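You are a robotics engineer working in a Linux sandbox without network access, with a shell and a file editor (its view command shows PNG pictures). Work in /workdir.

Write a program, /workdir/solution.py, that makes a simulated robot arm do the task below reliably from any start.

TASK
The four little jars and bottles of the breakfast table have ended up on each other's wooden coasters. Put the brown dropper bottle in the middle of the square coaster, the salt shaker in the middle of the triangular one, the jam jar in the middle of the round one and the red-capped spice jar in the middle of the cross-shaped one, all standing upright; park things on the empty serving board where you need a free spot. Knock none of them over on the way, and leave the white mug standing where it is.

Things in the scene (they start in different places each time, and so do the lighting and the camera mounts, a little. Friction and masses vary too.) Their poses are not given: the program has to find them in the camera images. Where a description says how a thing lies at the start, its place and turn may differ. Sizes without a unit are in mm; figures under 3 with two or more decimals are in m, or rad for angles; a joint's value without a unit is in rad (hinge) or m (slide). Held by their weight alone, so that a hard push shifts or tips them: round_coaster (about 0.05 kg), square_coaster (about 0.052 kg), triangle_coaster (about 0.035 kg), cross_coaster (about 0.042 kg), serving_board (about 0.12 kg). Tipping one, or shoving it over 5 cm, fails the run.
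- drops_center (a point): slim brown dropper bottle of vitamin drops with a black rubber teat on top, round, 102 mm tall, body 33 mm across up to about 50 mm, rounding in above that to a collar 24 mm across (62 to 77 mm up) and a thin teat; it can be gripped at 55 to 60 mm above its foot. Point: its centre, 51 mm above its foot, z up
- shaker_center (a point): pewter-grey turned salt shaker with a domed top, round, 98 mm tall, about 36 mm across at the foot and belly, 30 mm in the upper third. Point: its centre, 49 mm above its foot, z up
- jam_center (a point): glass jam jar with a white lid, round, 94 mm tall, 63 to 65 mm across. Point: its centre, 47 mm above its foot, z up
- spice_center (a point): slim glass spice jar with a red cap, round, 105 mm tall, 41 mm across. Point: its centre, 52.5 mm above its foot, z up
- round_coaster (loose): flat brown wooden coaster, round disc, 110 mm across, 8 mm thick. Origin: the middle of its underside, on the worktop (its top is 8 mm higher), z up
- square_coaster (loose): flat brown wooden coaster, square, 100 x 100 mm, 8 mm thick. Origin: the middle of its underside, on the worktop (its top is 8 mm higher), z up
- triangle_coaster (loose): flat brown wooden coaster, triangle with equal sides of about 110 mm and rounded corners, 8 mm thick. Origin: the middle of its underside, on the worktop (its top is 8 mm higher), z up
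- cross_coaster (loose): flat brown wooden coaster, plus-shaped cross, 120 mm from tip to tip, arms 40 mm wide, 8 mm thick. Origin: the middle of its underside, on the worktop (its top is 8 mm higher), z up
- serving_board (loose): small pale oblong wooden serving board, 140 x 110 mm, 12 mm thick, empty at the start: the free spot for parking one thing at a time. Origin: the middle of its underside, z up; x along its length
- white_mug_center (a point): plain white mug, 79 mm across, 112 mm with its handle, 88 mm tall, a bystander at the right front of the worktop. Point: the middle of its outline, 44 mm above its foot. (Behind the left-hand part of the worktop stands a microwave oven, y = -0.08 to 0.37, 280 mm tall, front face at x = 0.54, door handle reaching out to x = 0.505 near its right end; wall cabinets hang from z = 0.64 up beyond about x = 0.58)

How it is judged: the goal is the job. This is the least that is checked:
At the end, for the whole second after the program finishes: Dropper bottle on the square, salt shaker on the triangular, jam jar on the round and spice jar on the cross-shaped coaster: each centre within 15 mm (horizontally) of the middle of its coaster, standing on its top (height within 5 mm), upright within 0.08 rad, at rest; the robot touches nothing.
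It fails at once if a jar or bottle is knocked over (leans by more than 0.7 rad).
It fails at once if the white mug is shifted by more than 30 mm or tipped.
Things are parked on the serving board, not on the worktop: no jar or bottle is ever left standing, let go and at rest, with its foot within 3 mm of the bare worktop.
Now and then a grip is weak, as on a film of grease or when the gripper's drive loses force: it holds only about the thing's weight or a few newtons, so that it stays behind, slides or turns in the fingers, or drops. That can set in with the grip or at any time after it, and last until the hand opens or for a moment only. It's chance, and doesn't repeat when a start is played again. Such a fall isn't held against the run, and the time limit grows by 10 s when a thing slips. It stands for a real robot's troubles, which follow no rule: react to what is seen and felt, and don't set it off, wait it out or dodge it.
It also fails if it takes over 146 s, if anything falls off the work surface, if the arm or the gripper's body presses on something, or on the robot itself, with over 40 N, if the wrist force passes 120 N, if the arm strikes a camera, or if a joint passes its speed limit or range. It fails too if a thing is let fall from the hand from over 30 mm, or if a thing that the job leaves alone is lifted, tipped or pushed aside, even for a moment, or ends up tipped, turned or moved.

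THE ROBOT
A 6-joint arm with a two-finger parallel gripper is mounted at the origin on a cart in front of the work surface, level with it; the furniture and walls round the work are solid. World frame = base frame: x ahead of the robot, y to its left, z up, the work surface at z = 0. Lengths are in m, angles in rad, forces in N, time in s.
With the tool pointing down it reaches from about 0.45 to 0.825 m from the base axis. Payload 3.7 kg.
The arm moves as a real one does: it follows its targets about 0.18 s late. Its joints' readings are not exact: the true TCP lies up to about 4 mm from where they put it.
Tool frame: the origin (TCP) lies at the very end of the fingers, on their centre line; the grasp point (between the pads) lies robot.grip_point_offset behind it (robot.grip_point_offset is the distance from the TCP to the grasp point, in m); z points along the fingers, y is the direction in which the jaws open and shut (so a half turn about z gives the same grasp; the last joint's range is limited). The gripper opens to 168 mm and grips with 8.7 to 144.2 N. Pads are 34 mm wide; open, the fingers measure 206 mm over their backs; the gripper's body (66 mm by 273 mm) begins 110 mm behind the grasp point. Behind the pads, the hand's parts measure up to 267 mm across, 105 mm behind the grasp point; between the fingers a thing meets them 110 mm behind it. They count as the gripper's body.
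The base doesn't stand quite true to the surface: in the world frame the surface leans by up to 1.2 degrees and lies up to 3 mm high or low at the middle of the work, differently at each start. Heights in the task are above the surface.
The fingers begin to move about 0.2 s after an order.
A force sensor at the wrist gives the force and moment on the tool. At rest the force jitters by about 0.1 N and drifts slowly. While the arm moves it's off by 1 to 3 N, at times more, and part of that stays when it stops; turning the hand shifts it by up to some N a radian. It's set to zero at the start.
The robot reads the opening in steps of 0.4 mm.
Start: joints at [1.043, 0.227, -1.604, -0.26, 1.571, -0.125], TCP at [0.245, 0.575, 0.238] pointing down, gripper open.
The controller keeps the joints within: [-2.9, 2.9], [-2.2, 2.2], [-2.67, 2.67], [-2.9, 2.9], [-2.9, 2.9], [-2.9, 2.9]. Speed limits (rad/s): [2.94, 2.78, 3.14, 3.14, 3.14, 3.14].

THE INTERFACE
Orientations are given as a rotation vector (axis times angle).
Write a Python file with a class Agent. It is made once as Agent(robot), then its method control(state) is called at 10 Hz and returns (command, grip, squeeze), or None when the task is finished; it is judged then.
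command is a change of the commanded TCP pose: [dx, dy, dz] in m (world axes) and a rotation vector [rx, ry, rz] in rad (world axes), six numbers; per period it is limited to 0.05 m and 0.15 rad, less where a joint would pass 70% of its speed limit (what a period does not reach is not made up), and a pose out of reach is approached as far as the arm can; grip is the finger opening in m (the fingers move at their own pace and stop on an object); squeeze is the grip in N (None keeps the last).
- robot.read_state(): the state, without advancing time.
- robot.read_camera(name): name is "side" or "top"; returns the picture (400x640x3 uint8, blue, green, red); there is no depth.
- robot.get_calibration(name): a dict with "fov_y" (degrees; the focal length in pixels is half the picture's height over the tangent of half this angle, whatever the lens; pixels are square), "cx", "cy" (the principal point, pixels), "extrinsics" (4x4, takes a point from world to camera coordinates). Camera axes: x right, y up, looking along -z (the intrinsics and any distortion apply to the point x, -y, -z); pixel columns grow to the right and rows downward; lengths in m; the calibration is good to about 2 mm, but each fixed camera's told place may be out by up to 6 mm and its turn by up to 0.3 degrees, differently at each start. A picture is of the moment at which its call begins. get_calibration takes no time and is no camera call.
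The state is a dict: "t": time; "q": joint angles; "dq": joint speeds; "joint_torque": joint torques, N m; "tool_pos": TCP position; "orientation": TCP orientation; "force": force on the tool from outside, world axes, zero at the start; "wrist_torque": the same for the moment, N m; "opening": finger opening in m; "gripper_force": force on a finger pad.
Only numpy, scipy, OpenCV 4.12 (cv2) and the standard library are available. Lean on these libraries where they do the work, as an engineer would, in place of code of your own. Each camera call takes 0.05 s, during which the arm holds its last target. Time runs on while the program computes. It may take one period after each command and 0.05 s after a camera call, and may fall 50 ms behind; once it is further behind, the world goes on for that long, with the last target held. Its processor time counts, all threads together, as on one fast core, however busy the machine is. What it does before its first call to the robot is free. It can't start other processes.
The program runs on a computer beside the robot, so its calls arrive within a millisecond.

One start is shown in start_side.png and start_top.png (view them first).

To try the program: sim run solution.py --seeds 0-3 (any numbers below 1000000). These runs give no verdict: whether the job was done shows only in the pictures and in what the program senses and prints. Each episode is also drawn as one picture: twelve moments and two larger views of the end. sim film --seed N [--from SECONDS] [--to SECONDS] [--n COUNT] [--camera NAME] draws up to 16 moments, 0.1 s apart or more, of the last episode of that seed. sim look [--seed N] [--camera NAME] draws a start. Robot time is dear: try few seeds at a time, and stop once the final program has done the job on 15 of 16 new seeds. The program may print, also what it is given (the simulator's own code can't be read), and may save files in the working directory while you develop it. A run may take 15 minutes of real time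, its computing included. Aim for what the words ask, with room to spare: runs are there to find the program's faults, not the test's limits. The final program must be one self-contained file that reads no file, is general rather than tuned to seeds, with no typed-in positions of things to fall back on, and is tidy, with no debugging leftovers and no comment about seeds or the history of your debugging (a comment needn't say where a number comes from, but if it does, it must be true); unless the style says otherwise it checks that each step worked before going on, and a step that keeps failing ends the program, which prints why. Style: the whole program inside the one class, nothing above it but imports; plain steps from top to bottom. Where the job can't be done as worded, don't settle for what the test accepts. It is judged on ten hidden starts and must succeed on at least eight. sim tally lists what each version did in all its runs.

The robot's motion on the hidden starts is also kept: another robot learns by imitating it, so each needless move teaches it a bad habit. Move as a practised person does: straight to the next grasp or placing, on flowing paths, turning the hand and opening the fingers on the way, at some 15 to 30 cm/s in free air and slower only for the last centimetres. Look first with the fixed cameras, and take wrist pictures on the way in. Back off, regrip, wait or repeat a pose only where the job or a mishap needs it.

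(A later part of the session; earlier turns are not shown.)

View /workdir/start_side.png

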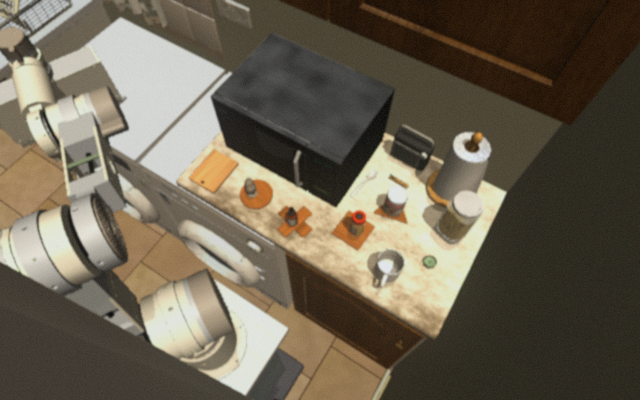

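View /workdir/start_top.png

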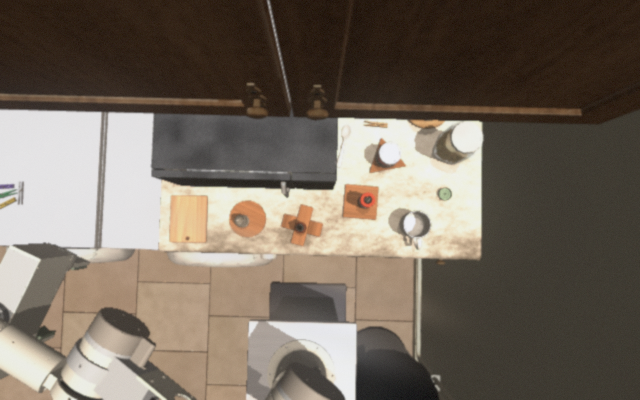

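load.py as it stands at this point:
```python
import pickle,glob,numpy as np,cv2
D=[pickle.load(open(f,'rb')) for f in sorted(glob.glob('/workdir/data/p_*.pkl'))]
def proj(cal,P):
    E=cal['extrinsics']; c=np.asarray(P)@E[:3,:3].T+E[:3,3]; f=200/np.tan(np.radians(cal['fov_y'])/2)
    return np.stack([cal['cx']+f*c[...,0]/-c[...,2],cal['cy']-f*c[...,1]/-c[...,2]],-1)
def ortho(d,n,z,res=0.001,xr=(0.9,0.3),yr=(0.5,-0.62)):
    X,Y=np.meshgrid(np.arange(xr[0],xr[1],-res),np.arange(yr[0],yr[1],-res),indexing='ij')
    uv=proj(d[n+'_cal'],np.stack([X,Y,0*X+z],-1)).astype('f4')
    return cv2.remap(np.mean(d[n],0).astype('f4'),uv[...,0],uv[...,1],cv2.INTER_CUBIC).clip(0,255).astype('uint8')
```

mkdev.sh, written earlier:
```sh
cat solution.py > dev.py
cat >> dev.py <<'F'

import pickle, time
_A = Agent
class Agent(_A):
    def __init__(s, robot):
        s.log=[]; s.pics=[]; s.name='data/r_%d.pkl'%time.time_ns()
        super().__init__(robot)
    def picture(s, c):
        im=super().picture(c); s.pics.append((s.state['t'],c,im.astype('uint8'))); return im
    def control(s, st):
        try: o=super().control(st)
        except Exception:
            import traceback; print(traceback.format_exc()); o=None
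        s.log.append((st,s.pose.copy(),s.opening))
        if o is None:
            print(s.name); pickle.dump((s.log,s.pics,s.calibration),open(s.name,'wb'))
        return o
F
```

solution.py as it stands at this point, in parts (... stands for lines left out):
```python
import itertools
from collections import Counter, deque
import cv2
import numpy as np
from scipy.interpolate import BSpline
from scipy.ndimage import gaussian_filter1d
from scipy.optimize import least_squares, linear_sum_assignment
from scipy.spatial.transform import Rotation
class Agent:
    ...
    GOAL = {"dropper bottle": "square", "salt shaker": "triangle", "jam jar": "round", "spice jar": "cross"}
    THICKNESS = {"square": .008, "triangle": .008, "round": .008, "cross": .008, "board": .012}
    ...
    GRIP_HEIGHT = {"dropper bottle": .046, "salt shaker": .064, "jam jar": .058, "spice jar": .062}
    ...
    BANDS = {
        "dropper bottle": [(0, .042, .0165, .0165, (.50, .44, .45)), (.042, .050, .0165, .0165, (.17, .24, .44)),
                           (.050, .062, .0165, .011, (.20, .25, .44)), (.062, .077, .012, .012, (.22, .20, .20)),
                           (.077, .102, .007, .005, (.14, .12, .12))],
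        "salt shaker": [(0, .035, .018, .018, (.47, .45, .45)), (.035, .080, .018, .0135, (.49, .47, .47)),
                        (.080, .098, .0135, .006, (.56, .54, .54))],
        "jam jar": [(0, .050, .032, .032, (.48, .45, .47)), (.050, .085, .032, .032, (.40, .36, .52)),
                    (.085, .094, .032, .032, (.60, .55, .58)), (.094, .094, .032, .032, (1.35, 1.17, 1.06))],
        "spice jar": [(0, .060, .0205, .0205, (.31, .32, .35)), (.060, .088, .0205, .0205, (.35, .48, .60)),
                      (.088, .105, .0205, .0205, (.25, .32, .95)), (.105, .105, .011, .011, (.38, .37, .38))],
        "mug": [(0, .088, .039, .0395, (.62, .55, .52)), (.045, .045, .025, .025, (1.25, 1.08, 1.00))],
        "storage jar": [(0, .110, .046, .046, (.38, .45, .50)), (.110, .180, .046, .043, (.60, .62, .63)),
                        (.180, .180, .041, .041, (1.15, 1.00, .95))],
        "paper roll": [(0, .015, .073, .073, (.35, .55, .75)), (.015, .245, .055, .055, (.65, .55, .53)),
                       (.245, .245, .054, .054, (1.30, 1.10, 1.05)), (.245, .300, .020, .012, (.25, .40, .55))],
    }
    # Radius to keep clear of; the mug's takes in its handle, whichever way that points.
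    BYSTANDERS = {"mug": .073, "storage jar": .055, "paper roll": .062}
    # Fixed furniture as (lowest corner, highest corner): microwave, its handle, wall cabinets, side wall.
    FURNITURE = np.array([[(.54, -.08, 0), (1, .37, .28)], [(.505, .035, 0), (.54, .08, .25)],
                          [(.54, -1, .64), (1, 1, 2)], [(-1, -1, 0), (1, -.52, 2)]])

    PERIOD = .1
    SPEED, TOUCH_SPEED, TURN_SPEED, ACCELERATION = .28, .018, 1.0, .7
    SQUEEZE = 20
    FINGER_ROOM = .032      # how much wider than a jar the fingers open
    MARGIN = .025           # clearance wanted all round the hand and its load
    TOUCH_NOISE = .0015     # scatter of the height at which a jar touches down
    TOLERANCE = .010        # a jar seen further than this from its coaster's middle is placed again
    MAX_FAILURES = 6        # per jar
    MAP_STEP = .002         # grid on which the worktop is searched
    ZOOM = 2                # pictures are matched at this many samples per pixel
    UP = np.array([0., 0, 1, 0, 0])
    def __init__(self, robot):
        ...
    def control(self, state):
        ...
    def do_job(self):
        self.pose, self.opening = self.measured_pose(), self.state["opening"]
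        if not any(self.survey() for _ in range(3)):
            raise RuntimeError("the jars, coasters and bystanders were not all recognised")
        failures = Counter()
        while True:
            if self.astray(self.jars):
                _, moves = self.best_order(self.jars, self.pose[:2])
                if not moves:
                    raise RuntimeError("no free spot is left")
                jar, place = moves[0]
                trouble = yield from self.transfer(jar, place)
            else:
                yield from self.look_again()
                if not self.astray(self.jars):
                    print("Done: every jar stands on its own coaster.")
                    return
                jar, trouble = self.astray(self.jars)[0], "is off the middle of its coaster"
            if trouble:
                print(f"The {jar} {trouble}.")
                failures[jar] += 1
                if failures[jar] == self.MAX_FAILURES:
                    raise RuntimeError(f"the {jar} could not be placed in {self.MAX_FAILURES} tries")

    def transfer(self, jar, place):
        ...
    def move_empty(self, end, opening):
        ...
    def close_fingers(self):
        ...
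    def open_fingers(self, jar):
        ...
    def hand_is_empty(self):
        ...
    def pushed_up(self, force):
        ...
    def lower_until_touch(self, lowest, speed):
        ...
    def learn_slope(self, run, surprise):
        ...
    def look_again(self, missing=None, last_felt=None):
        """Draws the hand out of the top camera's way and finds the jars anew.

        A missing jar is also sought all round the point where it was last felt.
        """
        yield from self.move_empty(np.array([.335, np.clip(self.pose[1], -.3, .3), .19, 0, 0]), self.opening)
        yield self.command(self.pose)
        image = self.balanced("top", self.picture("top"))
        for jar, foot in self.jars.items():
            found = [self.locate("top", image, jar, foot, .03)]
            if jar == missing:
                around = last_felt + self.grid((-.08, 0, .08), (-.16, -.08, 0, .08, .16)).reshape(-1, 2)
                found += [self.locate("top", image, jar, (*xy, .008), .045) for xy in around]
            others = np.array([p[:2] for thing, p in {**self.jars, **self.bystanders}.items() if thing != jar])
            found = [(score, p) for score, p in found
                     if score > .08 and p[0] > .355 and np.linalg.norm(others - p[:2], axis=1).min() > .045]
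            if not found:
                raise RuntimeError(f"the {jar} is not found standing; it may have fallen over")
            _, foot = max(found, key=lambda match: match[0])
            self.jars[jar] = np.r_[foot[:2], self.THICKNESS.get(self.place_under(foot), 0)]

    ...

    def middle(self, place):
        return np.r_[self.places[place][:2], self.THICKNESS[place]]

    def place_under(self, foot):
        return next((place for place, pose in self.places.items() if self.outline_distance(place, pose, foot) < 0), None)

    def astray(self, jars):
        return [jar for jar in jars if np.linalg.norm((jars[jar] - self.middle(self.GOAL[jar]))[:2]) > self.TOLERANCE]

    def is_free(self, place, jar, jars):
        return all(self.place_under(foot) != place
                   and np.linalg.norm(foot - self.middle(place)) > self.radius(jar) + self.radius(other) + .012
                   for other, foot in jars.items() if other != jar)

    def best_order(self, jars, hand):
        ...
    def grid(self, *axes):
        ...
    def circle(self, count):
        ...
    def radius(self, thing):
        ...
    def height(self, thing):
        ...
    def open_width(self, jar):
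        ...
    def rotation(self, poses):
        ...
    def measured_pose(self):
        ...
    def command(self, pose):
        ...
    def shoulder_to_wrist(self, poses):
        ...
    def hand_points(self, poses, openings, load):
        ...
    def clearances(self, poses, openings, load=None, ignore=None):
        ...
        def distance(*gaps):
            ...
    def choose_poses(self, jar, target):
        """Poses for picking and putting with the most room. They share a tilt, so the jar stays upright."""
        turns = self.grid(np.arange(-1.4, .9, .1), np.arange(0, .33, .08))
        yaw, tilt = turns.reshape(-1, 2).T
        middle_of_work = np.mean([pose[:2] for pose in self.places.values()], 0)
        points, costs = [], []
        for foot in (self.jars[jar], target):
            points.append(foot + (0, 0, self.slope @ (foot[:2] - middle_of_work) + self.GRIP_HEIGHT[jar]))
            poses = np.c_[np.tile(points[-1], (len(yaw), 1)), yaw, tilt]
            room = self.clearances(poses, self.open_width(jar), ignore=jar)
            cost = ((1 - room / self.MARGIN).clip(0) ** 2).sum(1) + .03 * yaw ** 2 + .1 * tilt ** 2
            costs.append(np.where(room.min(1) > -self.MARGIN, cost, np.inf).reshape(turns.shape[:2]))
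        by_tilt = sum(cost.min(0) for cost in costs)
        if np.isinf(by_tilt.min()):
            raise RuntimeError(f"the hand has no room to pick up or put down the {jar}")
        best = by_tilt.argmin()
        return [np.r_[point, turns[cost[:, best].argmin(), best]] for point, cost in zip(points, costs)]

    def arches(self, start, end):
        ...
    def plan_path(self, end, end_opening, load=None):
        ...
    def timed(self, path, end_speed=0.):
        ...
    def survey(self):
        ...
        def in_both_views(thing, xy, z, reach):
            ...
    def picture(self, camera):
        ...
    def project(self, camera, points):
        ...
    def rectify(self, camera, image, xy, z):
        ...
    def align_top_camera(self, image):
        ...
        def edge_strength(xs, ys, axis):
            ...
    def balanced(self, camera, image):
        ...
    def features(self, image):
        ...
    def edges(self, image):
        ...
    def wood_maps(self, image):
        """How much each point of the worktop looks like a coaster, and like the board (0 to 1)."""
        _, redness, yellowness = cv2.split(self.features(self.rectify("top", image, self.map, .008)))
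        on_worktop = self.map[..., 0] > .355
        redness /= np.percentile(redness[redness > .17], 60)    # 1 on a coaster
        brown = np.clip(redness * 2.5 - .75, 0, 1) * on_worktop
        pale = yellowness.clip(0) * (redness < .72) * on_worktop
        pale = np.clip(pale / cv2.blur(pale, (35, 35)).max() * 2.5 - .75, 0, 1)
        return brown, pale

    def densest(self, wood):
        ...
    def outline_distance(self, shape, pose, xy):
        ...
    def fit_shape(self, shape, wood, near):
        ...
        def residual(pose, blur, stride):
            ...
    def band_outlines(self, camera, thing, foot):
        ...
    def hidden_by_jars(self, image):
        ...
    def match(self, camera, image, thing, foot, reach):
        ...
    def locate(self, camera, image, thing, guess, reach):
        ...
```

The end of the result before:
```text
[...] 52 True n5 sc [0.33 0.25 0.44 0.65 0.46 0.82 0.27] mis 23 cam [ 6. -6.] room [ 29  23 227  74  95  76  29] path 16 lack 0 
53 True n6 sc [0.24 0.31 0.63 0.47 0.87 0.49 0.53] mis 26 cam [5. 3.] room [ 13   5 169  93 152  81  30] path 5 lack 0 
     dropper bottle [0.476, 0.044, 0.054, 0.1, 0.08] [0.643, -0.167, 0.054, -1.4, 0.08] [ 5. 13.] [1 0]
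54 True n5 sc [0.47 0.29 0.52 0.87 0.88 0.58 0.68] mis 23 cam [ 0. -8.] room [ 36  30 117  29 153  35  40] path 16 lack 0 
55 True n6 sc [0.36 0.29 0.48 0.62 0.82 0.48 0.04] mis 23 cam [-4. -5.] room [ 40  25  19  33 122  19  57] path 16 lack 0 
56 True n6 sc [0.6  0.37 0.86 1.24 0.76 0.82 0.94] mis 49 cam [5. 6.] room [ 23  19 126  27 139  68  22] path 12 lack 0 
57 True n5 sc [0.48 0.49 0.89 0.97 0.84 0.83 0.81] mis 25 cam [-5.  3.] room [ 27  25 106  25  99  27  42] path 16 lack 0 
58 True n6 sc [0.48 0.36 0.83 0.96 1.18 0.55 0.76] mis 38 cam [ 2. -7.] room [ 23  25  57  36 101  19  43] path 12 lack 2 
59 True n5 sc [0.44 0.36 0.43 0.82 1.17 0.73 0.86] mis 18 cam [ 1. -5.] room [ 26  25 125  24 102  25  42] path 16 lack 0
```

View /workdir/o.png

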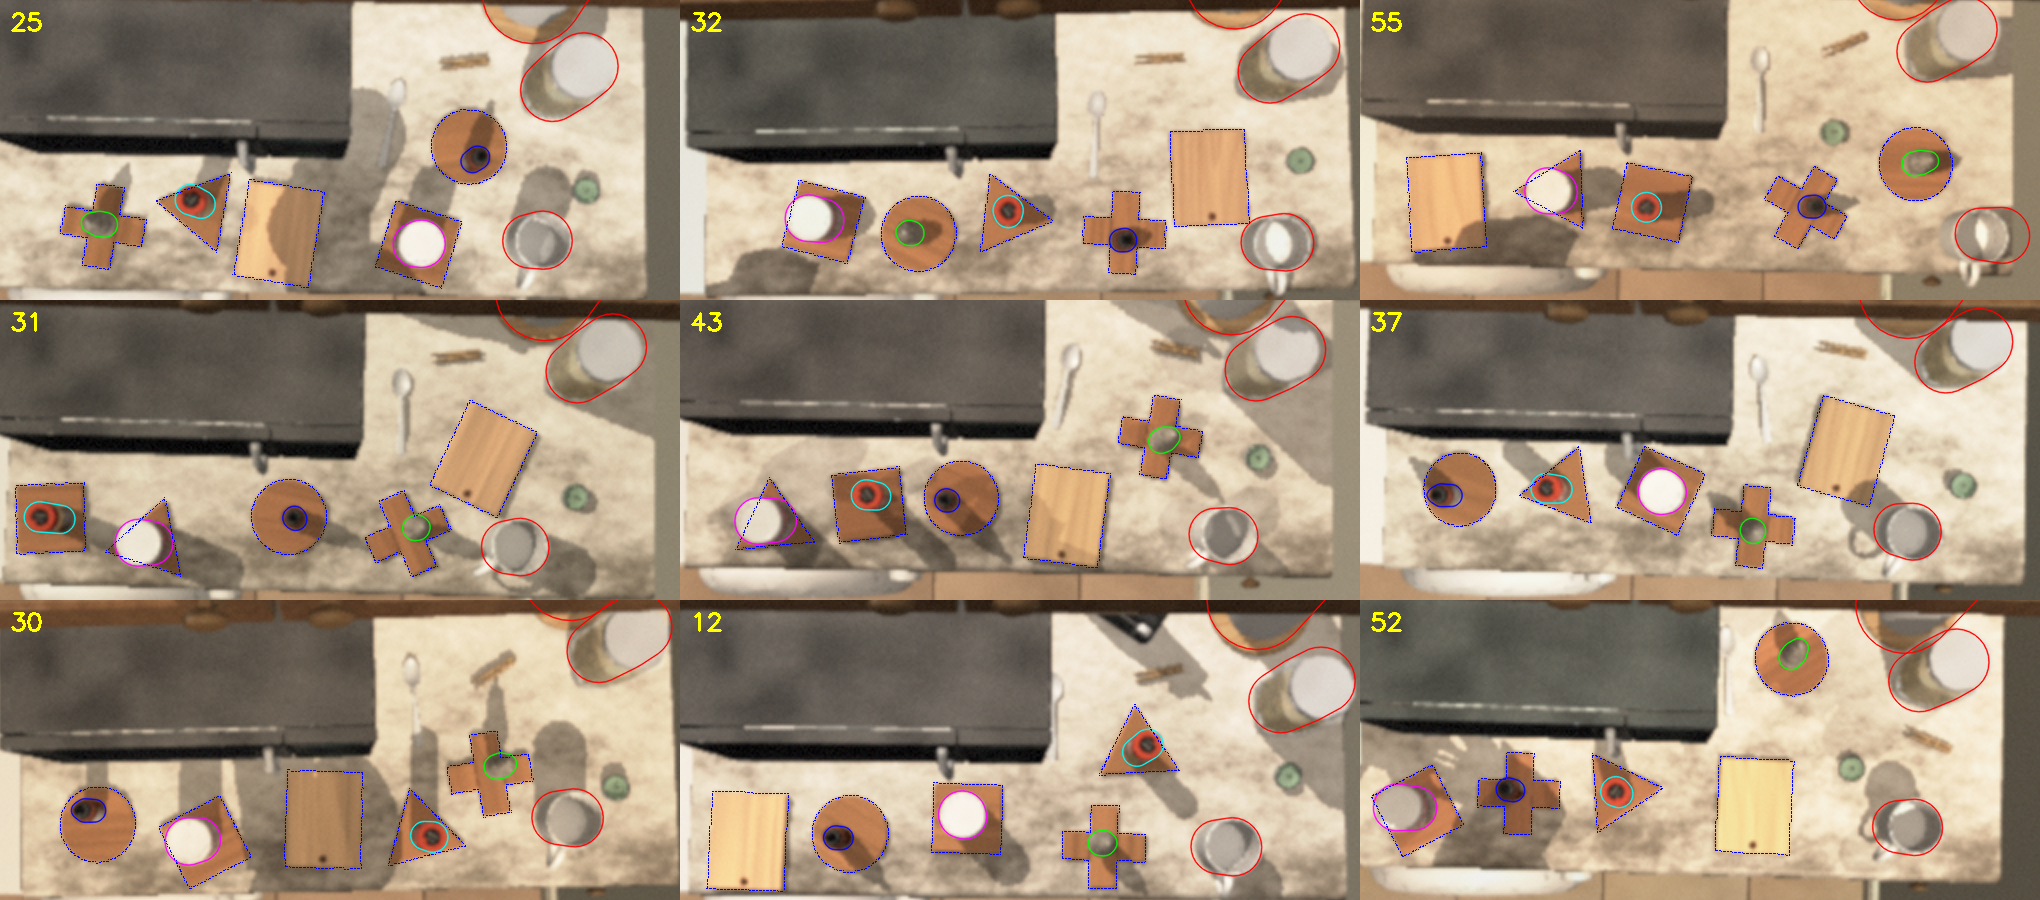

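```bash
cd /workdir; python3 - <<'E'
s=open('solution.py').read()
s=s.replace("np.arange(-1.4, .9, .1)","np.linspace(-1.6, 1.6, 33)")
s=s.replace('''                    print("Done: every jar stands on its own coaster.")
''','''                    worst = max(self.offset(jar, self.jars) for jar in self.jars)
                    print(f"Done: every jar is seen standing within {worst * 1000:.0f} mm of its coaster's middle.")
''')
s=s.replace('''    def astray(self, jars):
        return [jar for jar in jars if np.linalg.norm((jars[jar] - self.middle(self.GOAL[jar]))[:2]) > self.TOLERANCE]
''','''    def offset(self, jar, jars):
        return np.linalg.norm((jars[jar] - self.middle(self.GOAL[jar]))[:2])

    def astray(self, jars):
        return [jar for jar in jars if self.offset(jar, jars) > self.TOLERANCE]
''')
open('solution.py','w').write(s)
E
OMP_NUM_THREADS=1 python3 dry.py | grep -v 'lack 0 $' | cut -c1-170
sh mkdev.sh; cp dev.py inj.py; cat >> inj.py <<'E'
_B = Agent
class Agent(_B):
    fake=None; done=False
    def control(s, st):
        if not s.done and s.fake is None and st['gripper_force']>15 and st['t']>8: s.fake=(st['opening'],st['tool_pos'][2])
        if s.fake and not s.done:
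            if st['tool_pos'][2]>s.fake[1]+.05: s.done=True
            st=dict(st,opening=s.fake[0],gripper_force=20.)
            o=super().control(st); return o[0],s.fake[0]+.008,o[2]
        return super().control(st)
    def locate(s,c,i,t,g,r):
        o=super().locate(c,i,t,g,r)
        if s.state['t']>2 and r==.03: print(t,round(o[0],2),o[1].round(3))
        return o
E
sim run inj.py --seeds 105
```

```text
     spice jar [0.542, -0.269, 0.07, 1.4, 0.0] [0.447, 0.17, 0.07, 0.0, 0.0] [12. 25.] [9 1]
37 True n6 sc [0.06 0.15 0.64 0.52 1.29 0.8  0.29] mis 40 cam [-5.  5.] room [ 29  19 126  48 148  26  25] path 8 lack 1 
38 True n6 sc [0.48 0.34 0.81 1.07 1.18 0.61 0.9 ] mis 85 cam [-3.  2.] room [ 24  20 124  27 110  77  24] path 14 lack 4 
40 True n6 sc [0.31 0.34 0.41 0.56 0.99 0.46 0.62] mis 32 cam [-2. -5.] room [30 25 94 26 21  3 24] path 3 lack 1 
     dropper bottle [0.429, 0.279, 0.054, 0.0, 0.32] [0.621, -0.292, 0.058, -1.6, 0.32] [54.  3.] [6 9]
     dropper bottle [0.621, -0.292, 0.058, -1.6, 0.32] [0.468, 0.117, 0.054, -0.3, 0.32] [ 3. 24.] [ 9 10]
     salt shaker [0.455, -0.048, 0.072, 0.9, 0.32] [0.621, -0.292, 0.076, -0.2, 0.32] [25.  8.] [10  9]
     salt shaker [0.621, -0.292, 0.076, -0.2, 0.32] [0.493, -0.201, 0.072, 0.0, 0.32] [ 8. 42.] [9 9]
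42 True n5 sc [0.36 0.45 0.74 0.77 0.93 0.35 0.8 ] mis 33 cam [-6. -1.] room [ 23  25  61  52 142  39  27] path 16 lack 3 
50 True n6 sc [0.52 0.36 0.92 1.08 1.14 0.66 0.71] mis 25 cam [1. 5.] room [ 25  22  81  31 147  27  41] path 11 lack 8 
53 True n6 sc [0.24 0.31 0.63 0.47 0.87 0.49 0.53] mis 26 cam [5. 3.] room [ 24  17 169  93  38  81  20] path 8 lack 4 
58 True n6 sc [0.48 0.36 0.83 0.96 1.18 0.55 0.76] mis 38 cam [ 2. -7.] room [ 26  25  57  35 101  25  43] path 12 lack 2 
seed 105: stopped at 9.83 s: the program stopped with an error, or used up its computing time (9.83 s, 0.93 s of it while the program computed)
  peaks (forces smoothed over 0.04 s; joint_speed as a share of its limit): {'wrist_N': 33.0, 'joint_speed': 0.29}
  printed:
    Traceback (most recent call last):
      File "/workdir/inj.py", line 638, in control
        o=super().control(st); return o[0],s.fake[0]+.008,o[2]
                                      ~^^^
    TypeError: 'NoneType' object is not subscriptable
    Stopped: the fingers do not open.
    data/r_1799221769785833603.pkl
seed 105 drawn, picture: /workdir/pics/film_76_105.png
1 run
```

```bash
cd /workdir; sed -i "s/and st\['t'\]>8:/and st['t']>8 and s.state['gripper_force']<1:/" inj.py; sim run inj.py --seeds 105
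```

```text
seed 105: ran (50.01 s, 0.81 s of it while the program computed)
  peaks (forces smoothed over 0.04 s; joint_speed as a share of its limit): {'wrist_N': 35.91, 'joint_speed': 0.48}
  printed:
    dropper bottle 0.7 [ 0.453 -0.212  0.008]
    salt shaker 0.91 [ 0.44  -0.046  0.012]
    jam jar 0.49 [0.471 0.107 0.008]
    spice jar 0.4 [ 0.617 -0.294  0.008]
    The jam jar slipped out of the fingers.
    dropper bottle 0.63 [ 0.627 -0.306  0.008]
    salt shaker 0.74 [0.471 0.103 0.008]
    jam jar 0.54 [0.469 0.279 0.008]
    spice jar 0.47 [ 0.449 -0.215  0.008]
    Done: every jar is seen standing within 5 mm of its coaster's middle.
    data/r_1799221818013908580.pkl
seed 105 drawn, picture: /workdir/pics/film_77_105.png
1 run
```

```bash
cd /workdir; cat > t5.py <<'E'
from load import *
import solution,multiprocessing
from scipy.ndimage import gaussian_filter1d
cv2.setNumThreads(1)
np.set_printoptions(precision=2,suppress=True,linewidth=200)
class Rb:
    def __init__(s,d): s.d=d
    def get_calibration(s,n): return s.d[n+'_cal']
    def read_camera(s,n): return s.d[n][0]
def one(i):
    a=solution.Agent(Rb(D[i])); a.survey(); raw=a.picture('top'); im=a.balanced('top',raw)
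    sp=np.arange(-.02,.02,.0005)
    e=lambda xs,ys,ax: sp[np.median(np.linalg.norm(gaussian_filter1d(a.rectify('top',raw,a.grid(xs,ys),0),4,ax,order=1),axis=2),1-ax).argmax()]*1000
    return [e(.543+sp,np.arange(0,.3,.003),0),e(np.arange(.37,.6,.003),-.52+sp,1)]+[a.locate('top',im,j,f,.03)[0] for j,f in a.jars.items()]
with multiprocessing.get_context('fork').Pool(4) as p: R=np.array(p.map(one,range(len(D))))
print(R.mean(0),R.std(0)); print(np.sort(R,0)[[0,1,2,-3,-2,-1]])
E
OMP_NUM_THREADS=1 python3 t5.py
```

```text
[-0.12 -2.59  0.45  0.42  0.57  0.33] [1.18 2.11 0.12 0.14 0.12 0.12]
[[-3.   -8.5   0.16  0.18  0.32 -0.02]
 [-2.5  -6.5   0.19  0.19  0.33  0.02]
 [-2.   -6.    0.21  0.19  0.37  0.04]
 [ 2.    1.    0.68  0.66  0.78  0.51]
 [ 2.    1.    0.71  0.67  0.79  0.51]
 [ 2.    1.5   0.71  0.73  0.8   0.53]]
```

```bash
cd /workdir; python3 - <<'E'
s=open('solution.py').read()
s=s.replace('''    # Radius to keep clear of;''','''    # Least score in the top view for a jar to count as seen standing; glare can wash out the red cap.
    LEAST_SCORE = {"dropper bottle": .05, "salt shaker": .10, "jam jar": .15, "spice jar": -.15}
    # Radius to keep clear of;''')
s=s.replace('''            found = [(score, p) for score, p in found
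                     if score > .08 and p[0] > .355 and np.linalg.norm(others - p[:2], axis=1).min() > .045]''','''            found = [(score, p) for score, p in found if score > self.LEAST_SCORE[jar]
                     and p[0] > self.WORKTOP_FRONT and np.linalg.norm(others - p[:2], axis=1).min() > .045]''')
s=s.replace("self.map[..., 0] > .355","self.map[..., 0] > self.WORKTOP_FRONT")
s=s.replace('''(1, -.52, 2)]])
''','''(1, -.52, 2)]])
    WORKTOP_FRONT = .355
''')
open('solution.py','w').write(s)
E
sim run solution.py --seeds 2000-2007
```

```text
seed 2000: ran (39.83 s, 0.58 s of it while the program computed)
  peaks (forces smoothed over 0.04 s; joint_speed as a share of its limit): {'wrist_N': 38.36, 'joint_speed': 0.38}
  printed:
    Done: every jar is seen standing within 3 mm of its coaster's middle.
seed 2001: ran (46.38 s, 0.73 s of it while the program computed)
  peaks (forces smoothed over 0.04 s; joint_speed as a share of its limit): {'wrist_N': 37.09, 'joint_speed': 0.34}
  printed:
    The spice jar was held too weakly and is gripped anew.
    Done: every jar is seen standing within 3 mm of its coaster's middle.
seed 2002: ran (46.78 s, 0.63 s of it while the program computed)
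  peaks (forces smoothed over 0.04 s; joint_speed as a share of its limit): {'wrist_N': 31.31, 'joint_speed': 0.4}
  printed:
    Done: every jar is seen standing within 5 mm of its coaster's middle.
seed 2003: ran (45.49 s, 0.64 s of it while the program computed)
  peaks (forces smoothed over 0.04 s; joint_speed as a share of its limit): {'wrist_N': 36.11, 'joint_speed': 0.34}
  printed:
    Done: every jar is seen standing within 3 mm of its coaster's middle.
seed 2004: ran (46.33 s, 1.18 s of it while the program computed)
  peaks (forces smoothed over 0.04 s; joint_speed as a share of its limit): {'wrist_N': 38.44, 'joint_speed': 0.38}
  printed:
    Done: every jar is seen standing within 6 mm of its coaster's middle.
seed 2005: ran (38.75 s, 0.8 s of it while the program computed)
  peaks (forces smoothed over 0.04 s; joint_speed as a share of its limit): {'wrist_N': 36.6, 'joint_speed': 0.36}
  printed:
    Done: every jar is seen standing within 5 mm of its coaster's middle.
seed 2006: ran (43.39 s, 1.24 s of it while the program computed)
  peaks (forces smoothed over 0.04 s; joint_speed as a share of its limit): {'wrist_N': 35.57, 'joint_speed': 0.4}
  printed:
    Done: every jar is seen standing within 3 mm of its coaster's middle.
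seed 2007: ran (47.03 s, 0.98 s of it while the program computed)
  peaks (forces smoothed over 0.04 s; joint_speed as a share of its limit): {'wrist_N': 33.63, 'joint_speed': 0.42}
  printed:
    Done: every jar is seen standing within 3 mm of its coaster's middle.
seed 2000 drawn, picture: /workdir/pics/film_85_2000.png
seed 2001 drawn, picture: /workdir/pics/film_85_2001.png
seed 2002 drawn, picture: /workdir/pics/film_85_2002.png
seed 2003 drawn, picture: /workdir/pics/film_85_2003.png
seed 2004 drawn, picture: /workdir/pics/film_85_2004.png
seed 2005 drawn, picture: /workdir/pics/film_85_2005.png
seed 2006 drawn, picture: /workdir/pics/film_85_2006.png
seed 2007 drawn, picture: /workdir/pics/film_85_2007.png
8 run
```

```bash
cd /workdir; sim run solution.py --seeds 2008-2015 | grep -v drawn; sim tally | tail -4; python3 -c "
import cv2,glob,numpy as np
F=sorted(glob.glob('pics/film_*_20??.png'),key=lambda f:f[-8:]); print(len(F))
T=[]
for f in F:
  t=cv2.resize(cv2.imread(f)[810:985,110:510],None,fx=1.3,fy=1.3,interpolation=cv2.INTER_CUBIC); cv2.putText(t,f[-8:-4],(5,25),0,.7,(0,255,255),2); T.append(t)
cv2.imwrite('o.png',np.vstack([np.hstack(T[i:i+4]) for i in range(0,16,4)]))"
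```

View /workdir/o.png

```text
seed 2008: ran (45.68 s, 0.53 s of it while the program computed)
  peaks (forces smoothed over 0.04 s; joint_speed as a share of its limit): {'wrist_N': 33.97, 'joint_speed': 0.37}
  printed:
    Done: every jar is seen standing within 2 mm of its coaster's middle.
seed 2009: ran (50.65 s, 0.6 s of it while the program computed)
  peaks (forces smoothed over 0.04 s; joint_speed as a share of its limit): {'wrist_N': 34.31, 'joint_speed': 0.41}
  printed:
    The dropper bottle was held too weakly and is gripped anew.
    Done: every jar is seen standing within 3 mm of its coaster's middle.
seed 2010: ran (42.34 s, 0.69 s of it while the program computed)
  peaks (forces smoothed over 0.04 s; joint_speed as a share of its limit): {'wrist_N': 36.48, 'joint_speed': 0.47}
  printed:
    Done: every jar is seen standing within 3 mm of its coaster's middle.
seed 2011: ran (41.13 s, 0.57 s of it while the program computed)
  peaks (forces smoothed over 0.04 s; joint_speed as a share of its limit): {'wrist_N': 30.12, 'joint_speed': 0.47}
  printed:
    Done: every jar is seen standing within 5 mm of its coaster's middle.
seed 2012: ran (46.45 s, 0.8 s of it while the program computed)
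  peaks (forces smoothed over 0.04 s; joint_speed as a share of its limit): {'wrist_N': 36.26, 'joint_speed': 0.4}
  printed:
    Done: every jar is seen standing within 3 mm of its coaster's middle.
seed 2013: ran (39.38 s, 0.73 s of it while the program computed)
  peaks (forces smoothed over 0.04 s; joint_speed as a share of its limit): {'wrist_N': 28.19, 'joint_speed': 0.37}
  printed:
    Done: every jar is seen standing within 4 mm of its coaster's middle.
seed 2014: ran (41.81 s, 0.66 s of it while the program computed)
  peaks (forces smoothed over 0.04 s; joint_speed as a share of its limit): {'wrist_N': 34.22, 'joint_speed': 0.41}
  printed:
    Done: every jar is seen standing within 6 mm of its coaster's middle.
seed 2015: ran (46.23 s, 0.78 s of it while the program computed)
  peaks (forces smoothed over 0.04 s; joint_speed as a share of its limit): {'wrist_N': 34.94, 'joint_speed': 0.37}
  printed:
    Done: every jar is seen standing within 4 mm of its coaster's middle.
8 run
version 6, probe.py: 40 runs, on seeds 100-139; peak wrist force 0 N, highest fall 0 mm, largest shift of a thing to be left alone 0 mm
version 7, inj.py: 1 runs, on seeds 105; peak wrist force 33 N, highest fall 0 mm, largest shift of a thing to be left alone 0 mm
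version 8, inj.py: 1 runs, on seeds 105; peak wrist force 36 N, highest fall 0 mm, largest shift of a thing to be left alone 0 mm
version 9, solution.py as it stands: 16 runs, on seeds 2000-2015; peak wrist force 38 N, highest fall 0 mm, largest shift of a thing to be left alone 0 mm
16
```

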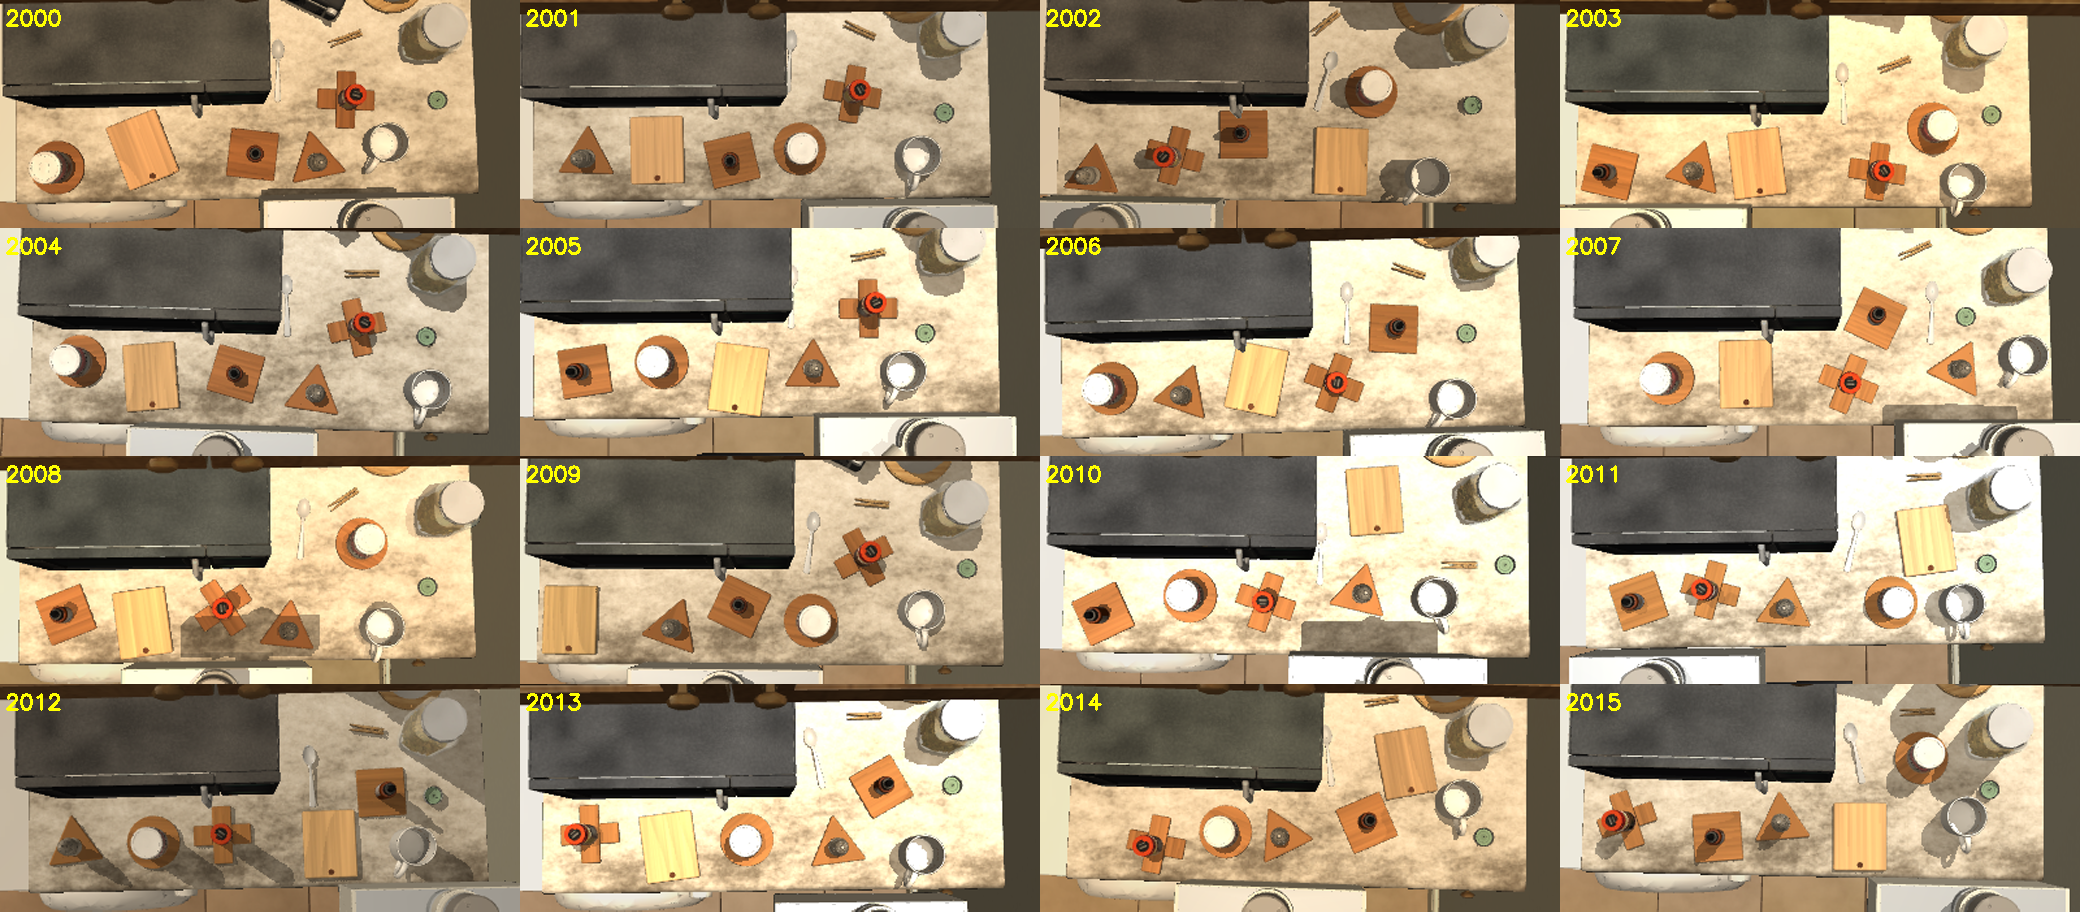

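```bash
cd /workdir; grep -nE "print|pickle|open\(|seed|self\.(info|bs|dbg)" solution.py; head -12 solution.py; grep -nE "^[^ ]" solution.py | tail -2; wc -l solution.py; sim tally | cut -c1-200 | sed -n 3,5p
```

```text
81:            print(f"Stopped: {reason}.")
102:                    print(f"Done: every jar is seen standing within {worst * 1000:.0f} mm of its coaster's middle.")
106:                print(f"The {jar} {trouble}.")
import itertools
from collections import Counter, deque

import cv2
import numpy as np
from scipy.interpolate import BSpline
from scipy.ndimage import gaussian_filter1d
from scipy.optimize import least_squares, linear_sum_assignment
from scipy.spatial.transform import Rotation


class Agent:
9:from scipy.spatial.transform import Rotation
12:class Agent:
615 solution.py
version 3, dev.py: 2 runs, on seeds 0-1; peak wrist force 49 N, highest fall 0 mm, largest shift of a thing to be left alone 0 mm
version 4, dev.py: 4 runs, on seeds 2-5; peak wrist force 46 N, highest fall 0 mm, largest shift of a thing to be left alone 0 mm
version 5, dev.py: 8 runs, on seeds 6-13; peak wrist force 54 N, highest fall 0 mm, largest shift of a thing to be left alone 0 mm
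```

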